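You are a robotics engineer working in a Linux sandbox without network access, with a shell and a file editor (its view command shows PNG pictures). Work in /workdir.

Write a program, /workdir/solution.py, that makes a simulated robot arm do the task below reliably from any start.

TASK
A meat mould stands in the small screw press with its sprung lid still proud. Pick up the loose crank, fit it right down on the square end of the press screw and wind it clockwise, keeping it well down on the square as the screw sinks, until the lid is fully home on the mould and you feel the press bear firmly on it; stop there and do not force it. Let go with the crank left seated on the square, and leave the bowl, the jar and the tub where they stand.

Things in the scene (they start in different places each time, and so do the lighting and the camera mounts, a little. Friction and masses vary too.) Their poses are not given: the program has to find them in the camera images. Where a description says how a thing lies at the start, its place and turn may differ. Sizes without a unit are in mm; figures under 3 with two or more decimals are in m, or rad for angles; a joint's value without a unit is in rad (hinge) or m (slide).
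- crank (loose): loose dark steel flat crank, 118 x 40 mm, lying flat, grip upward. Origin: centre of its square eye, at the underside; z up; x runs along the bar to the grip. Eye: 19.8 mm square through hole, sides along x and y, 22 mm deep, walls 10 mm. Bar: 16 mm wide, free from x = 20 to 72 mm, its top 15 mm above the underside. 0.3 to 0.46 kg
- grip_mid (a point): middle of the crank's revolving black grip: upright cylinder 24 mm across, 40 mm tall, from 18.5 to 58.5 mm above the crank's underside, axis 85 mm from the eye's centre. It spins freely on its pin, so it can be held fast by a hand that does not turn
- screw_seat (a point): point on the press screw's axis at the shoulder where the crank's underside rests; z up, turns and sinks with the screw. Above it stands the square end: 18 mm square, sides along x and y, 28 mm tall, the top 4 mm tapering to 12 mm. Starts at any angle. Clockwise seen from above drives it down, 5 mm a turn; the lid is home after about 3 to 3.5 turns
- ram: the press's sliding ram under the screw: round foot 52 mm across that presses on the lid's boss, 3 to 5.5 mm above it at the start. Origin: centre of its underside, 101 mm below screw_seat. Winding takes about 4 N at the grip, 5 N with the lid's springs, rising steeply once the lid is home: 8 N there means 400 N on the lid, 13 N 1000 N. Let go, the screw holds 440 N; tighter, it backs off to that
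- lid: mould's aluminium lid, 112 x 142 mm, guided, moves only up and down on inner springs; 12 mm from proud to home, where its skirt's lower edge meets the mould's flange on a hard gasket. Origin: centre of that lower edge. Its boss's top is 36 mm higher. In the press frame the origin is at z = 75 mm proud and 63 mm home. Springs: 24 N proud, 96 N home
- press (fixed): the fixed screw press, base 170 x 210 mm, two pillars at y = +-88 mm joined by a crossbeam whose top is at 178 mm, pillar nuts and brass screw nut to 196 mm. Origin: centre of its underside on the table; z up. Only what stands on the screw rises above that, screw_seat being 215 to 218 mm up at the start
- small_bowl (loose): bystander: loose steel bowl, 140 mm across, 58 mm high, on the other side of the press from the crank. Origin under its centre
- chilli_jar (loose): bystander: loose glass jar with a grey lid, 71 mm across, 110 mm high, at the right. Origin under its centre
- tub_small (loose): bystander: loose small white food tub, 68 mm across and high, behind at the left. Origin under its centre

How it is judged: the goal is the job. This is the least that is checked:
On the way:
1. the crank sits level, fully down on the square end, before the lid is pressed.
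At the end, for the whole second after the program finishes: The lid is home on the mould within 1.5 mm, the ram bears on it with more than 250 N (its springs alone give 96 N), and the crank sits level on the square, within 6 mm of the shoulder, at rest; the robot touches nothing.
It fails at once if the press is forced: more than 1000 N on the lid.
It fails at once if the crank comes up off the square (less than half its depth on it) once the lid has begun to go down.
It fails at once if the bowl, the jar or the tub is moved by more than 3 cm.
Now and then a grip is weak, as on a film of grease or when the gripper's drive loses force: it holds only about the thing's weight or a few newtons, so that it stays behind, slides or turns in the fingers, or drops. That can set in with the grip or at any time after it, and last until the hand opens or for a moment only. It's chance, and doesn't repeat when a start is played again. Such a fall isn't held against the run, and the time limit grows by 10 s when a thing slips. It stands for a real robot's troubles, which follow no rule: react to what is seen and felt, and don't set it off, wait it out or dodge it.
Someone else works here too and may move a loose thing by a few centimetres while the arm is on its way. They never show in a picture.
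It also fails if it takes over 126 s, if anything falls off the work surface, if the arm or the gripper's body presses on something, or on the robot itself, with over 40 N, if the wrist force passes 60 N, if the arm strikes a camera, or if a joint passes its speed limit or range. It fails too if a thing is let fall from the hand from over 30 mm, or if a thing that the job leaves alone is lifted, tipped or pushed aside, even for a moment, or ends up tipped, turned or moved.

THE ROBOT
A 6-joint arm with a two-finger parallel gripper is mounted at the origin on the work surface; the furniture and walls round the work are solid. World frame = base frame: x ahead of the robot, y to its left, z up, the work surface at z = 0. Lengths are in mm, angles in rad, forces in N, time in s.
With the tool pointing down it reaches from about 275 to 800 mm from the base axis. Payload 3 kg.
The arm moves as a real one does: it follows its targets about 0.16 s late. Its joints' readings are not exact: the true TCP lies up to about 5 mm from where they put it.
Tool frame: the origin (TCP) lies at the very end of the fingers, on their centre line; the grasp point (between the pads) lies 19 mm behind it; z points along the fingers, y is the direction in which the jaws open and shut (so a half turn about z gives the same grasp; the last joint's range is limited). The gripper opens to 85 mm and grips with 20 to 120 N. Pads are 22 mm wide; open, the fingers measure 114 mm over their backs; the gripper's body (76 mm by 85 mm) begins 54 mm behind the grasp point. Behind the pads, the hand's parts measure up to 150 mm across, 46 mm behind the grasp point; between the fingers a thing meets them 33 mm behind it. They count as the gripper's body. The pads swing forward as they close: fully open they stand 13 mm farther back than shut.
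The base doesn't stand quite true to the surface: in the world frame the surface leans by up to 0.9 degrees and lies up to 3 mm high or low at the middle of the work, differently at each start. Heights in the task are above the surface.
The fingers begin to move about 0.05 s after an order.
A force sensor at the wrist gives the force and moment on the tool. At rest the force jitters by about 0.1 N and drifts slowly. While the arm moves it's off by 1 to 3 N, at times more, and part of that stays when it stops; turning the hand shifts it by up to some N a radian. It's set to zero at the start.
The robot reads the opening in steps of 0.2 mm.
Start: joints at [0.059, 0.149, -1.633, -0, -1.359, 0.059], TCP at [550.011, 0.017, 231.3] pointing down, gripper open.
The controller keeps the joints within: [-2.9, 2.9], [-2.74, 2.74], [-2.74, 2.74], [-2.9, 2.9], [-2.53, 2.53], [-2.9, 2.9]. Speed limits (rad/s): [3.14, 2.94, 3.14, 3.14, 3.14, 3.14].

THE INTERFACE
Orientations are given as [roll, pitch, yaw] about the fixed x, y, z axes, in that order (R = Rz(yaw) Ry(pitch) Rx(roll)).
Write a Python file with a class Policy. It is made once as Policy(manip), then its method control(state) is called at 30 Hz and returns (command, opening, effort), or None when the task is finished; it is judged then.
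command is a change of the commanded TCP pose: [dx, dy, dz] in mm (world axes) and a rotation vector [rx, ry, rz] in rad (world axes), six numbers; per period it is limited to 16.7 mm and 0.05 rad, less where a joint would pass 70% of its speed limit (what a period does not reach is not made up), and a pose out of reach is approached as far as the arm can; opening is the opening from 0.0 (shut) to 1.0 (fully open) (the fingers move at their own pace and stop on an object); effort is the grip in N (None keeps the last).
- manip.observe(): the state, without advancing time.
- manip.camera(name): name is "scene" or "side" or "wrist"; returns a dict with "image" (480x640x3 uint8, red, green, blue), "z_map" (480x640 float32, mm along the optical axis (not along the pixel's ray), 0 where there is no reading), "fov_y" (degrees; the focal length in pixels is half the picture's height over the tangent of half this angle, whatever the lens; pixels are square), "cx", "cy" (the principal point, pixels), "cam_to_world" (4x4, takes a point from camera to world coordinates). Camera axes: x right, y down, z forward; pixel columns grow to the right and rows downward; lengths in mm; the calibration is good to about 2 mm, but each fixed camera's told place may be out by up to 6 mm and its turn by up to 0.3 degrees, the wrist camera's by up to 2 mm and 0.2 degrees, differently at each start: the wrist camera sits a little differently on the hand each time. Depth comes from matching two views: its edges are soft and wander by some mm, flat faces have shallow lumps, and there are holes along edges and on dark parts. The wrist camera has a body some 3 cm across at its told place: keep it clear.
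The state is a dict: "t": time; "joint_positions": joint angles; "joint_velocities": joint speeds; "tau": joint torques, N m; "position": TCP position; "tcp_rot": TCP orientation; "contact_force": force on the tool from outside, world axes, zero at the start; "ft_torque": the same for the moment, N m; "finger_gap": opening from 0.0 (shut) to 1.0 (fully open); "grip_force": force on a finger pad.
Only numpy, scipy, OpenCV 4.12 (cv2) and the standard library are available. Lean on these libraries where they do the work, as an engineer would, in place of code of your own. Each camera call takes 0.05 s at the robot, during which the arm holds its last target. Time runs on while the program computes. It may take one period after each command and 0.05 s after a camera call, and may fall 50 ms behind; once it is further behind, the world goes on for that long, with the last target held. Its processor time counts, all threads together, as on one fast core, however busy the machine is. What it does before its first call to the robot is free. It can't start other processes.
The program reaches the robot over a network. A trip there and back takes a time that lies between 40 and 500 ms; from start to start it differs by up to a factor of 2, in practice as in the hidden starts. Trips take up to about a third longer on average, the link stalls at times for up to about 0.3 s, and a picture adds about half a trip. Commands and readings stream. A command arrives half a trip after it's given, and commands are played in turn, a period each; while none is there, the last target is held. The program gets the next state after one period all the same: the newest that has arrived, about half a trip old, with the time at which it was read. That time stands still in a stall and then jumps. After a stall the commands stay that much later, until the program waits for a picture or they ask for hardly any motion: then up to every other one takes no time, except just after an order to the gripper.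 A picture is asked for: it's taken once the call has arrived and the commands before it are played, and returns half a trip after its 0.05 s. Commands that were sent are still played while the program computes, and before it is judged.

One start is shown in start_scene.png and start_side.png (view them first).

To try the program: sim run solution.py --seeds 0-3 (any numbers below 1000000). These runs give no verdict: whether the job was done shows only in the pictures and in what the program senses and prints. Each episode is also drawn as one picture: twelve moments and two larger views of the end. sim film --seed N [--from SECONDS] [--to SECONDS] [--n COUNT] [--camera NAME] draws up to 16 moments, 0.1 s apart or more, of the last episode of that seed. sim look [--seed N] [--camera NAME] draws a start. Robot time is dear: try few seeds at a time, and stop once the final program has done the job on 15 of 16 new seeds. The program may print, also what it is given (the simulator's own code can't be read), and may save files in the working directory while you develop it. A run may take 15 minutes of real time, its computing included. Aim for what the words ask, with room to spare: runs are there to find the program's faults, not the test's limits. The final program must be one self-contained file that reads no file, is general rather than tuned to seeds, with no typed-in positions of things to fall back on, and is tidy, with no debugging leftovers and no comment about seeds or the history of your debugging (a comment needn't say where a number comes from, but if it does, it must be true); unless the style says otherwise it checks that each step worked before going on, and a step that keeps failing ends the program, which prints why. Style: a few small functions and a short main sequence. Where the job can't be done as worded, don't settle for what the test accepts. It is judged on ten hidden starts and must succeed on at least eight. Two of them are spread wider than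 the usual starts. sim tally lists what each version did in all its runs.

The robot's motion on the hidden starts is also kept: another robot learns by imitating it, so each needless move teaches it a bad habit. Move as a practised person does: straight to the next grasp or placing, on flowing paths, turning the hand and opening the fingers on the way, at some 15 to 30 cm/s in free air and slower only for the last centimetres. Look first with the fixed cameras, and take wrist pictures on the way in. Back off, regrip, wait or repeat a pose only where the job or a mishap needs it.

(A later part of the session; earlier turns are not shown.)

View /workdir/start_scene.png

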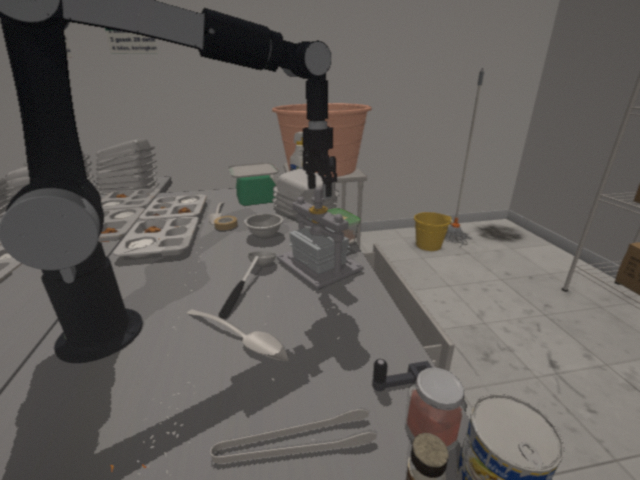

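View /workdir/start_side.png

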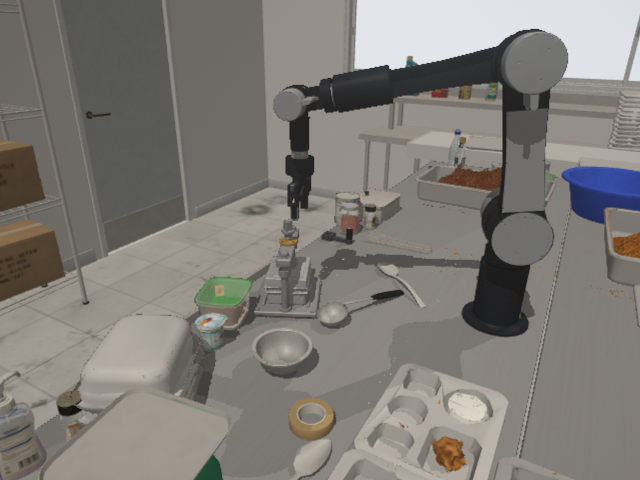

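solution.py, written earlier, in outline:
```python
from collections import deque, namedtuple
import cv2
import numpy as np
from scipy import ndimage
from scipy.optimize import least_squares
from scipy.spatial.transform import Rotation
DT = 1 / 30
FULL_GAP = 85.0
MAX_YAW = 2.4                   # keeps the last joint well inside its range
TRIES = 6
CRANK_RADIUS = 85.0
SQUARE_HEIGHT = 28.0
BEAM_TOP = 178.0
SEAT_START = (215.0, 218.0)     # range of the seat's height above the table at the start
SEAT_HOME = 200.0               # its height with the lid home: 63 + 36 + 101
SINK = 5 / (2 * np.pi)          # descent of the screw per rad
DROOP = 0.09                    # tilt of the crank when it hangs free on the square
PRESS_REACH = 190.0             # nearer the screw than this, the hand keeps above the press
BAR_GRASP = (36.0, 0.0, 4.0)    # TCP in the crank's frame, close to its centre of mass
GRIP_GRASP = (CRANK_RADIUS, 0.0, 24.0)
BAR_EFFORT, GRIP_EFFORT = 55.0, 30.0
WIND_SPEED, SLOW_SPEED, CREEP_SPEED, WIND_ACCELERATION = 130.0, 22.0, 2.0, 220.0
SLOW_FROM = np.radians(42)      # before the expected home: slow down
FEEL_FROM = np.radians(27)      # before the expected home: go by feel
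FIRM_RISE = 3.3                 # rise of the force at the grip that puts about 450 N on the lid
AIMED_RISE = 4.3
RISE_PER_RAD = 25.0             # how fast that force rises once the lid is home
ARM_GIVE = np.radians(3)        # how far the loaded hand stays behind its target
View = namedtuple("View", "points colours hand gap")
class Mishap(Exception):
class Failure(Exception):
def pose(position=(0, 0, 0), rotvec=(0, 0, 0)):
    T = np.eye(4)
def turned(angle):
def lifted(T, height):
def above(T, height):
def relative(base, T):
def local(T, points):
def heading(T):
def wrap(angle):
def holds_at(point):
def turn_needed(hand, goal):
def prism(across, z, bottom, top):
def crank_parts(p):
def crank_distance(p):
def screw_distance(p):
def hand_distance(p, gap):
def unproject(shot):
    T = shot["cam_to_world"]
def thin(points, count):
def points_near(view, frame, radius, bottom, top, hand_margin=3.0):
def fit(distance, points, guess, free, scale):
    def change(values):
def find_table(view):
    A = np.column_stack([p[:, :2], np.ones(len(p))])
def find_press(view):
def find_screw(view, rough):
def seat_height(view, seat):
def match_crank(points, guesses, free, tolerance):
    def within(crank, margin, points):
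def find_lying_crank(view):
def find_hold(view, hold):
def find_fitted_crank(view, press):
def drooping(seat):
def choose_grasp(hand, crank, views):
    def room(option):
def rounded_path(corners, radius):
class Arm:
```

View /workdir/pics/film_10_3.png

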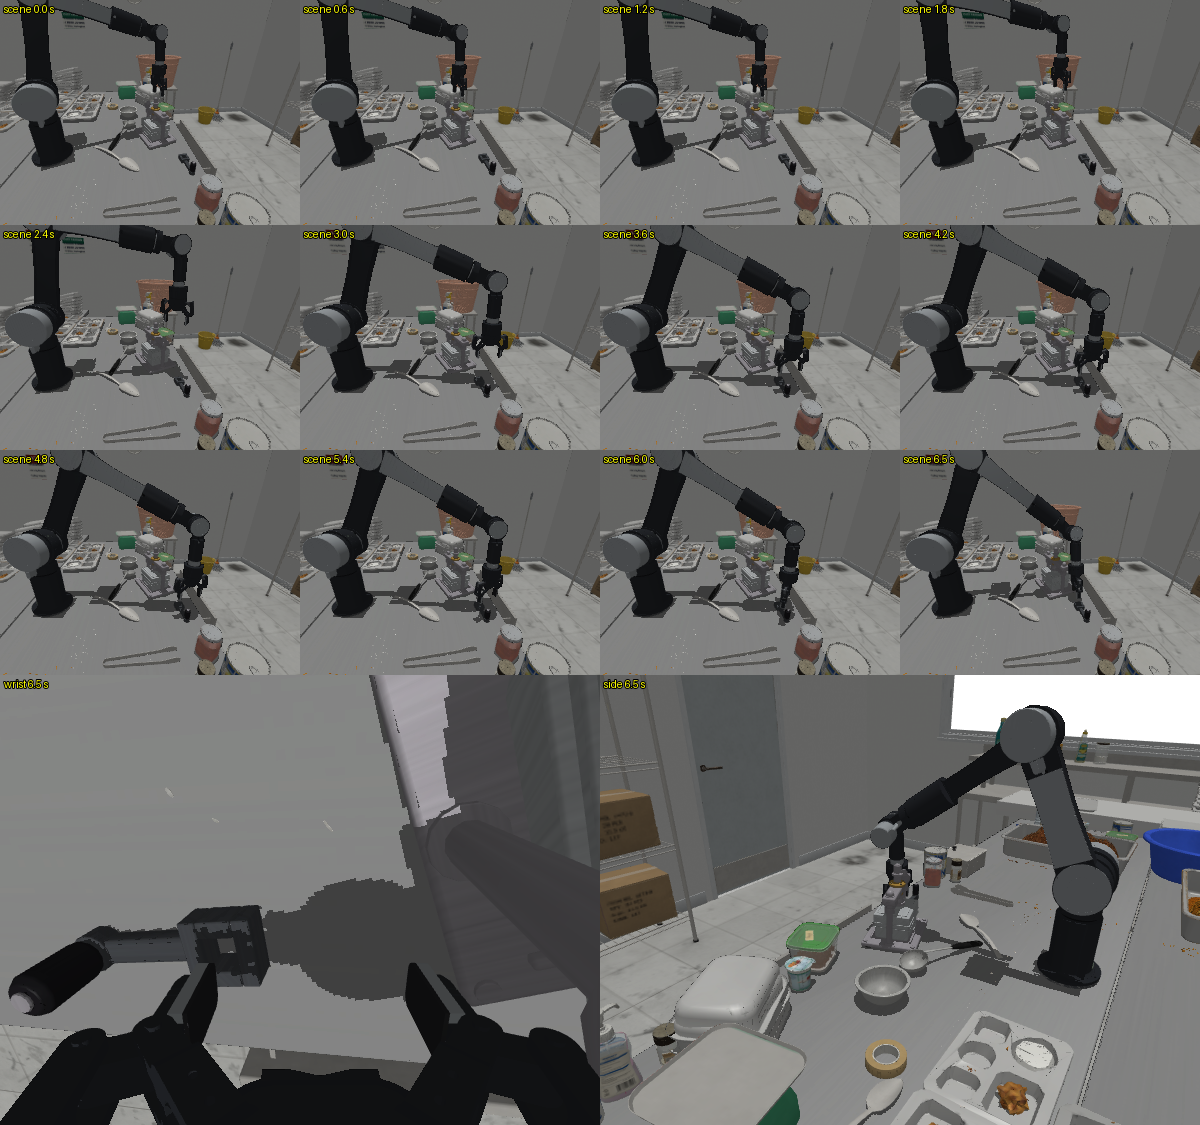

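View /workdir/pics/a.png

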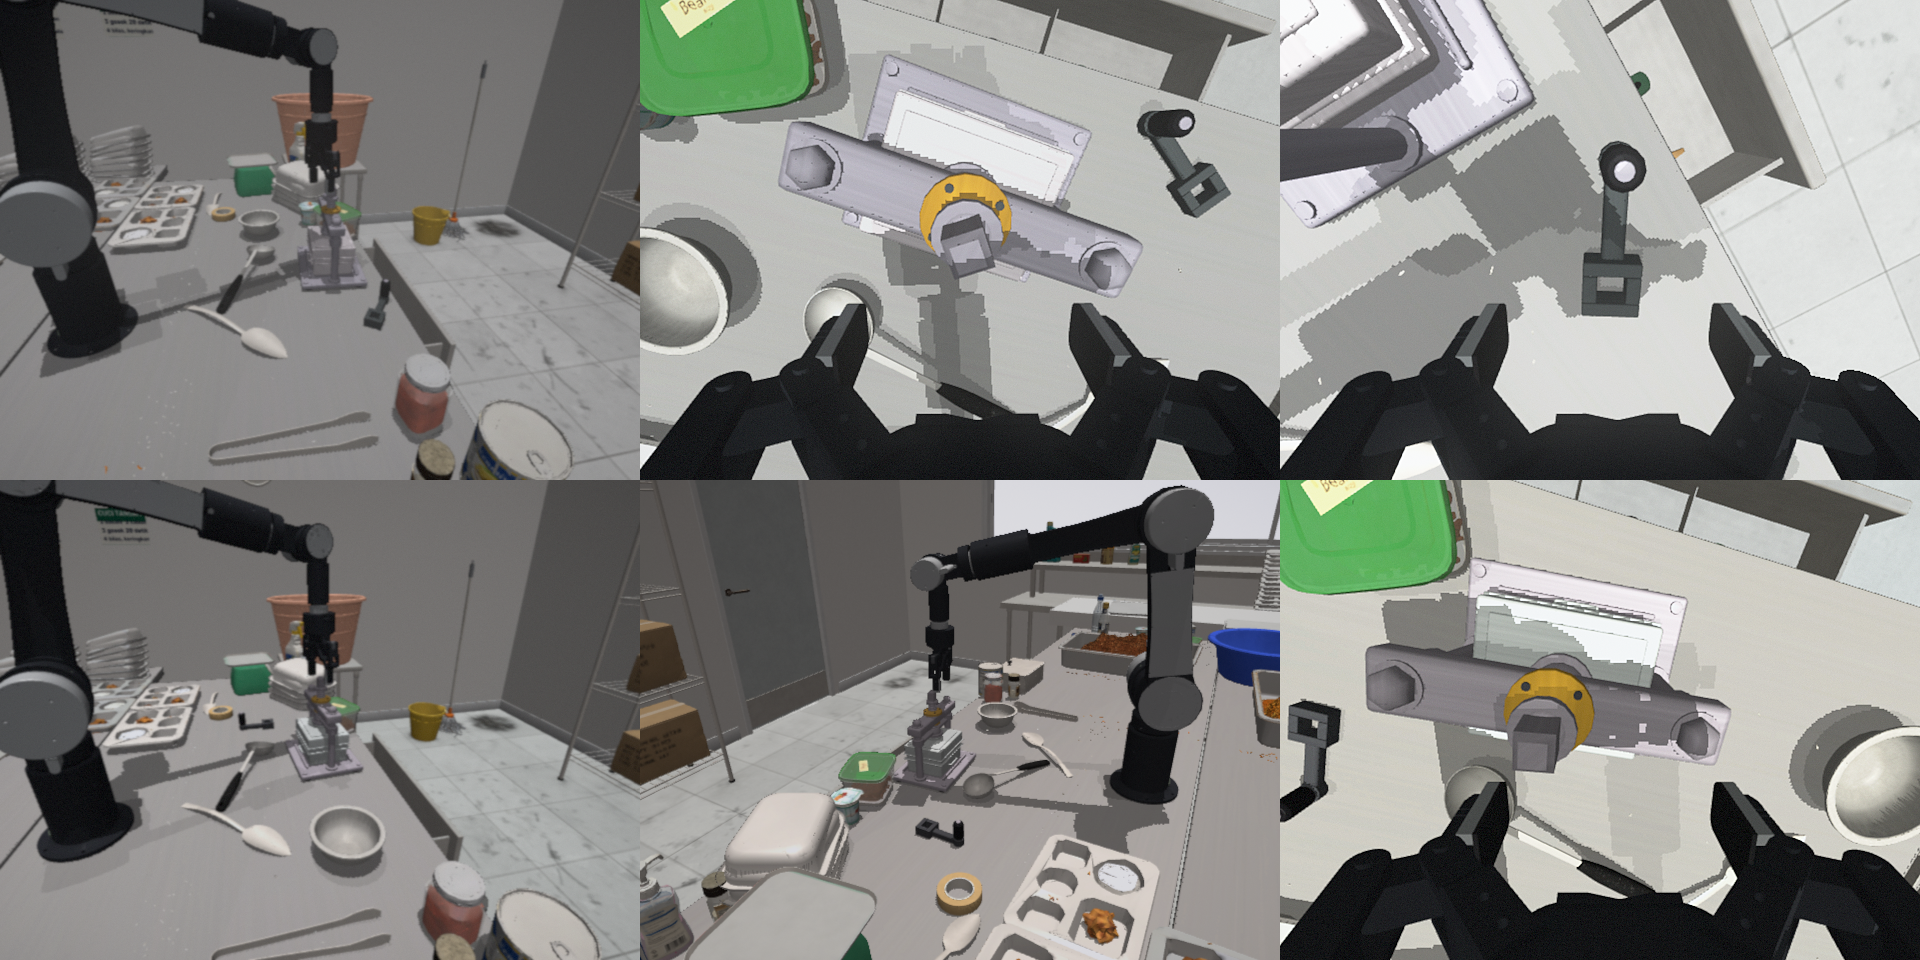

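```bash
cd /workdir; cat > off.py <<'E'
import pickle,numpy as np,cv2
from solution import *
import solution as S
np.set_printoptions(precision=2,suppress=True,linewidth=180)
def hand_of(st): return pose(st["position"], Rotation.from_euler("xyz", st["tcp_rot"]).as_rotvec())
def views(k):
    d=pickle.load(open(f'data/run{k}.pkl','rb')); out=[]; mount=None
    for n,c,st,T in d['shots']:
        h=hand_of(st)
        if n=='wrist':
            if mount is None: mount=relative(h,c['cam_to_world'])
            h=c['cam_to_world']@np.linalg.inv(mount)
        out.append(View(*unproject(c),h,st['finger_gap']*85))
    return out,d
E
cat > t5.py <<'E'
from off import *
V,d=views(2); v=V[2]; T=find_table(v); print(T[:3,2]*57.3,T[2,3]); p=local(T,v.points)
tb=np.median(thin(v.colours[np.abs(p[:, 2]) < 3], 2000).max(axis=1)); print(tb)
k=(np.hypot(p[:,0]-615,p[:,1]+187)<30)&(p[:,2]>35); print(k.sum(),np.percentile(p[k,2],[5,50,95]),np.percentile(v.colours[k].max(1),[5,50,95]))
h=cv2.applyColorMap(np.clip((local(T,__import__('util').cloud(d['shots'][2][1])[0])[...,2]+10)/90*255,0,255).astype(np.uint8),cv2.COLORMAP_TURBO); cv2.imwrite('pics/a.png',h)
for k in (0,1,3,4):
  V,d=views(k)
  for i,v in enumerate(V[:4]):
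    cr=find_lying_crank(v)
    if cr is None: continue
    o=points_near(v,cr,200,10,300,15); o=o[crank_distance(local(cr,o))>12]
    for hold in holds_at(BAR_GRASP):
        q=local(cr@hold,o); D=hand_distance(q,85); j=np.argsort(D)[:6]
        print(k,i,d['shots'][i][0],round(np.degrees(heading(cr@hold))),D[j],q[j[-1]],local(v.hand,o[j[-1]]))
E
python3 t5.py
```

View /workdir/pics/a.png

```text
[ 1.09  0.16 57.29] 9.767921876606508
199.0
1415 [55.2  58.31 61.23] [ 46.   61.  235.3]
0 0 scene -10 [37.82 38.84 38.85 39.86 42.61 47.56] [  -8.2   127.56 -105.35] [-53.   444.75 119.23]
0 0 scene 170 [37.82 38.84 38.85 39.86 42.61 47.56] [   8.2  -127.56 -105.35] [-53.   444.75 119.23]
0 2 wrist -11 [36.24 36.32 36.43 36.47 36.51 36.64] [  4.35 116.64 -64.78] [  0.6  120.91  28.35]
0 2 wrist 169 [36.24 36.32 36.43 36.47 36.51 36.64] [  -4.35 -116.64  -64.78] [  0.6  120.91  28.35]
1 0 scene 155 [27.25 33.86 34.6  34.73 34.84 34.85] [ 14.26 -99.39 -16.04] [-131.9  428.6  213. ]
1 0 scene -25 [27.25 33.86 34.6  34.73 34.84 34.85] [-14.26  99.39 -16.04] [-131.9  428.6  213. ]
1 1 wrist 161 [ 61.25  62.95 112.81 130.54 131.36 132.72] [148.9   58.08  -6.44] [-204.91  239.67  218.13]
1 1 wrist -19 [ 61.25  62.95 112.81 130.54 131.36 132.72] [-148.9   -58.08   -6.44] [-204.91  239.67  218.13]
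1 2 wrist 162 [32.94 32.96 33.23 33.37 33.64 33.69] [  35.83 -103.06  -20.44] [-27.18 104.95  64.73]
1 2 wrist -18 [32.94 32.96 33.23 33.37 33.64 33.69] [-35.83 103.06 -20.44] [-27.18 104.95  64.73]
3 0 scene -153 [-0.28 17.93 42.54 45.6  45.78 46.56] [  66.56 -110.7  -105.25] [-31.17 473.35 129.61]
3 0 scene 27 [-0.28 17.93 42.54 45.6  45.78 46.56] [ -66.56  110.7  -105.25] [-31.17 473.35 129.61]
3 2 wrist -153 [40.95 41.15 41.15 41.25 41.29 41.34] [ 61.33 -84.92 -44.51] [-55.9  110.07  38.27]
3 2 wrist 27 [40.95 41.15 41.15 41.25 41.29 41.34] [-61.33  84.92 -44.51] [-55.9  110.07  38.27]
4 1 side 171 [ 6.66 24.05 62.97 63.45 63.8  64.04] [ 78.95 137.16 -19.99] [-136.78 -477.21  199.89]
4 1 side -9 [ 6.66 24.05 62.97 63.45 63.8  64.04] [ -78.95 -137.16  -19.99] [-136.78 -477.21  199.89]
4 2 wrist 164 [59.28 60.84 61.27 61.9  62.93 63.58] [-75.58 -51.65  -9.02] [ -23.17 -248.41  217.39]
4 2 wrist -16 [59.28 60.84 61.27 61.9  62.93 63.58] [75.58 51.65 -9.02] [ -23.17 -248.41  217.39]
4 3 wrist 163 [70.39 71.13 71.57 71.61 72.1  72.17] [ 87.43 131.96 -19.29] [ -69.04 -131.2    67.74]
4 3 wrist -17 [70.39 71.13 71.57 71.61 72.1  72.17] [ -87.43 -131.96  -19.29] [ -69.04 -131.2    67.74]
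```

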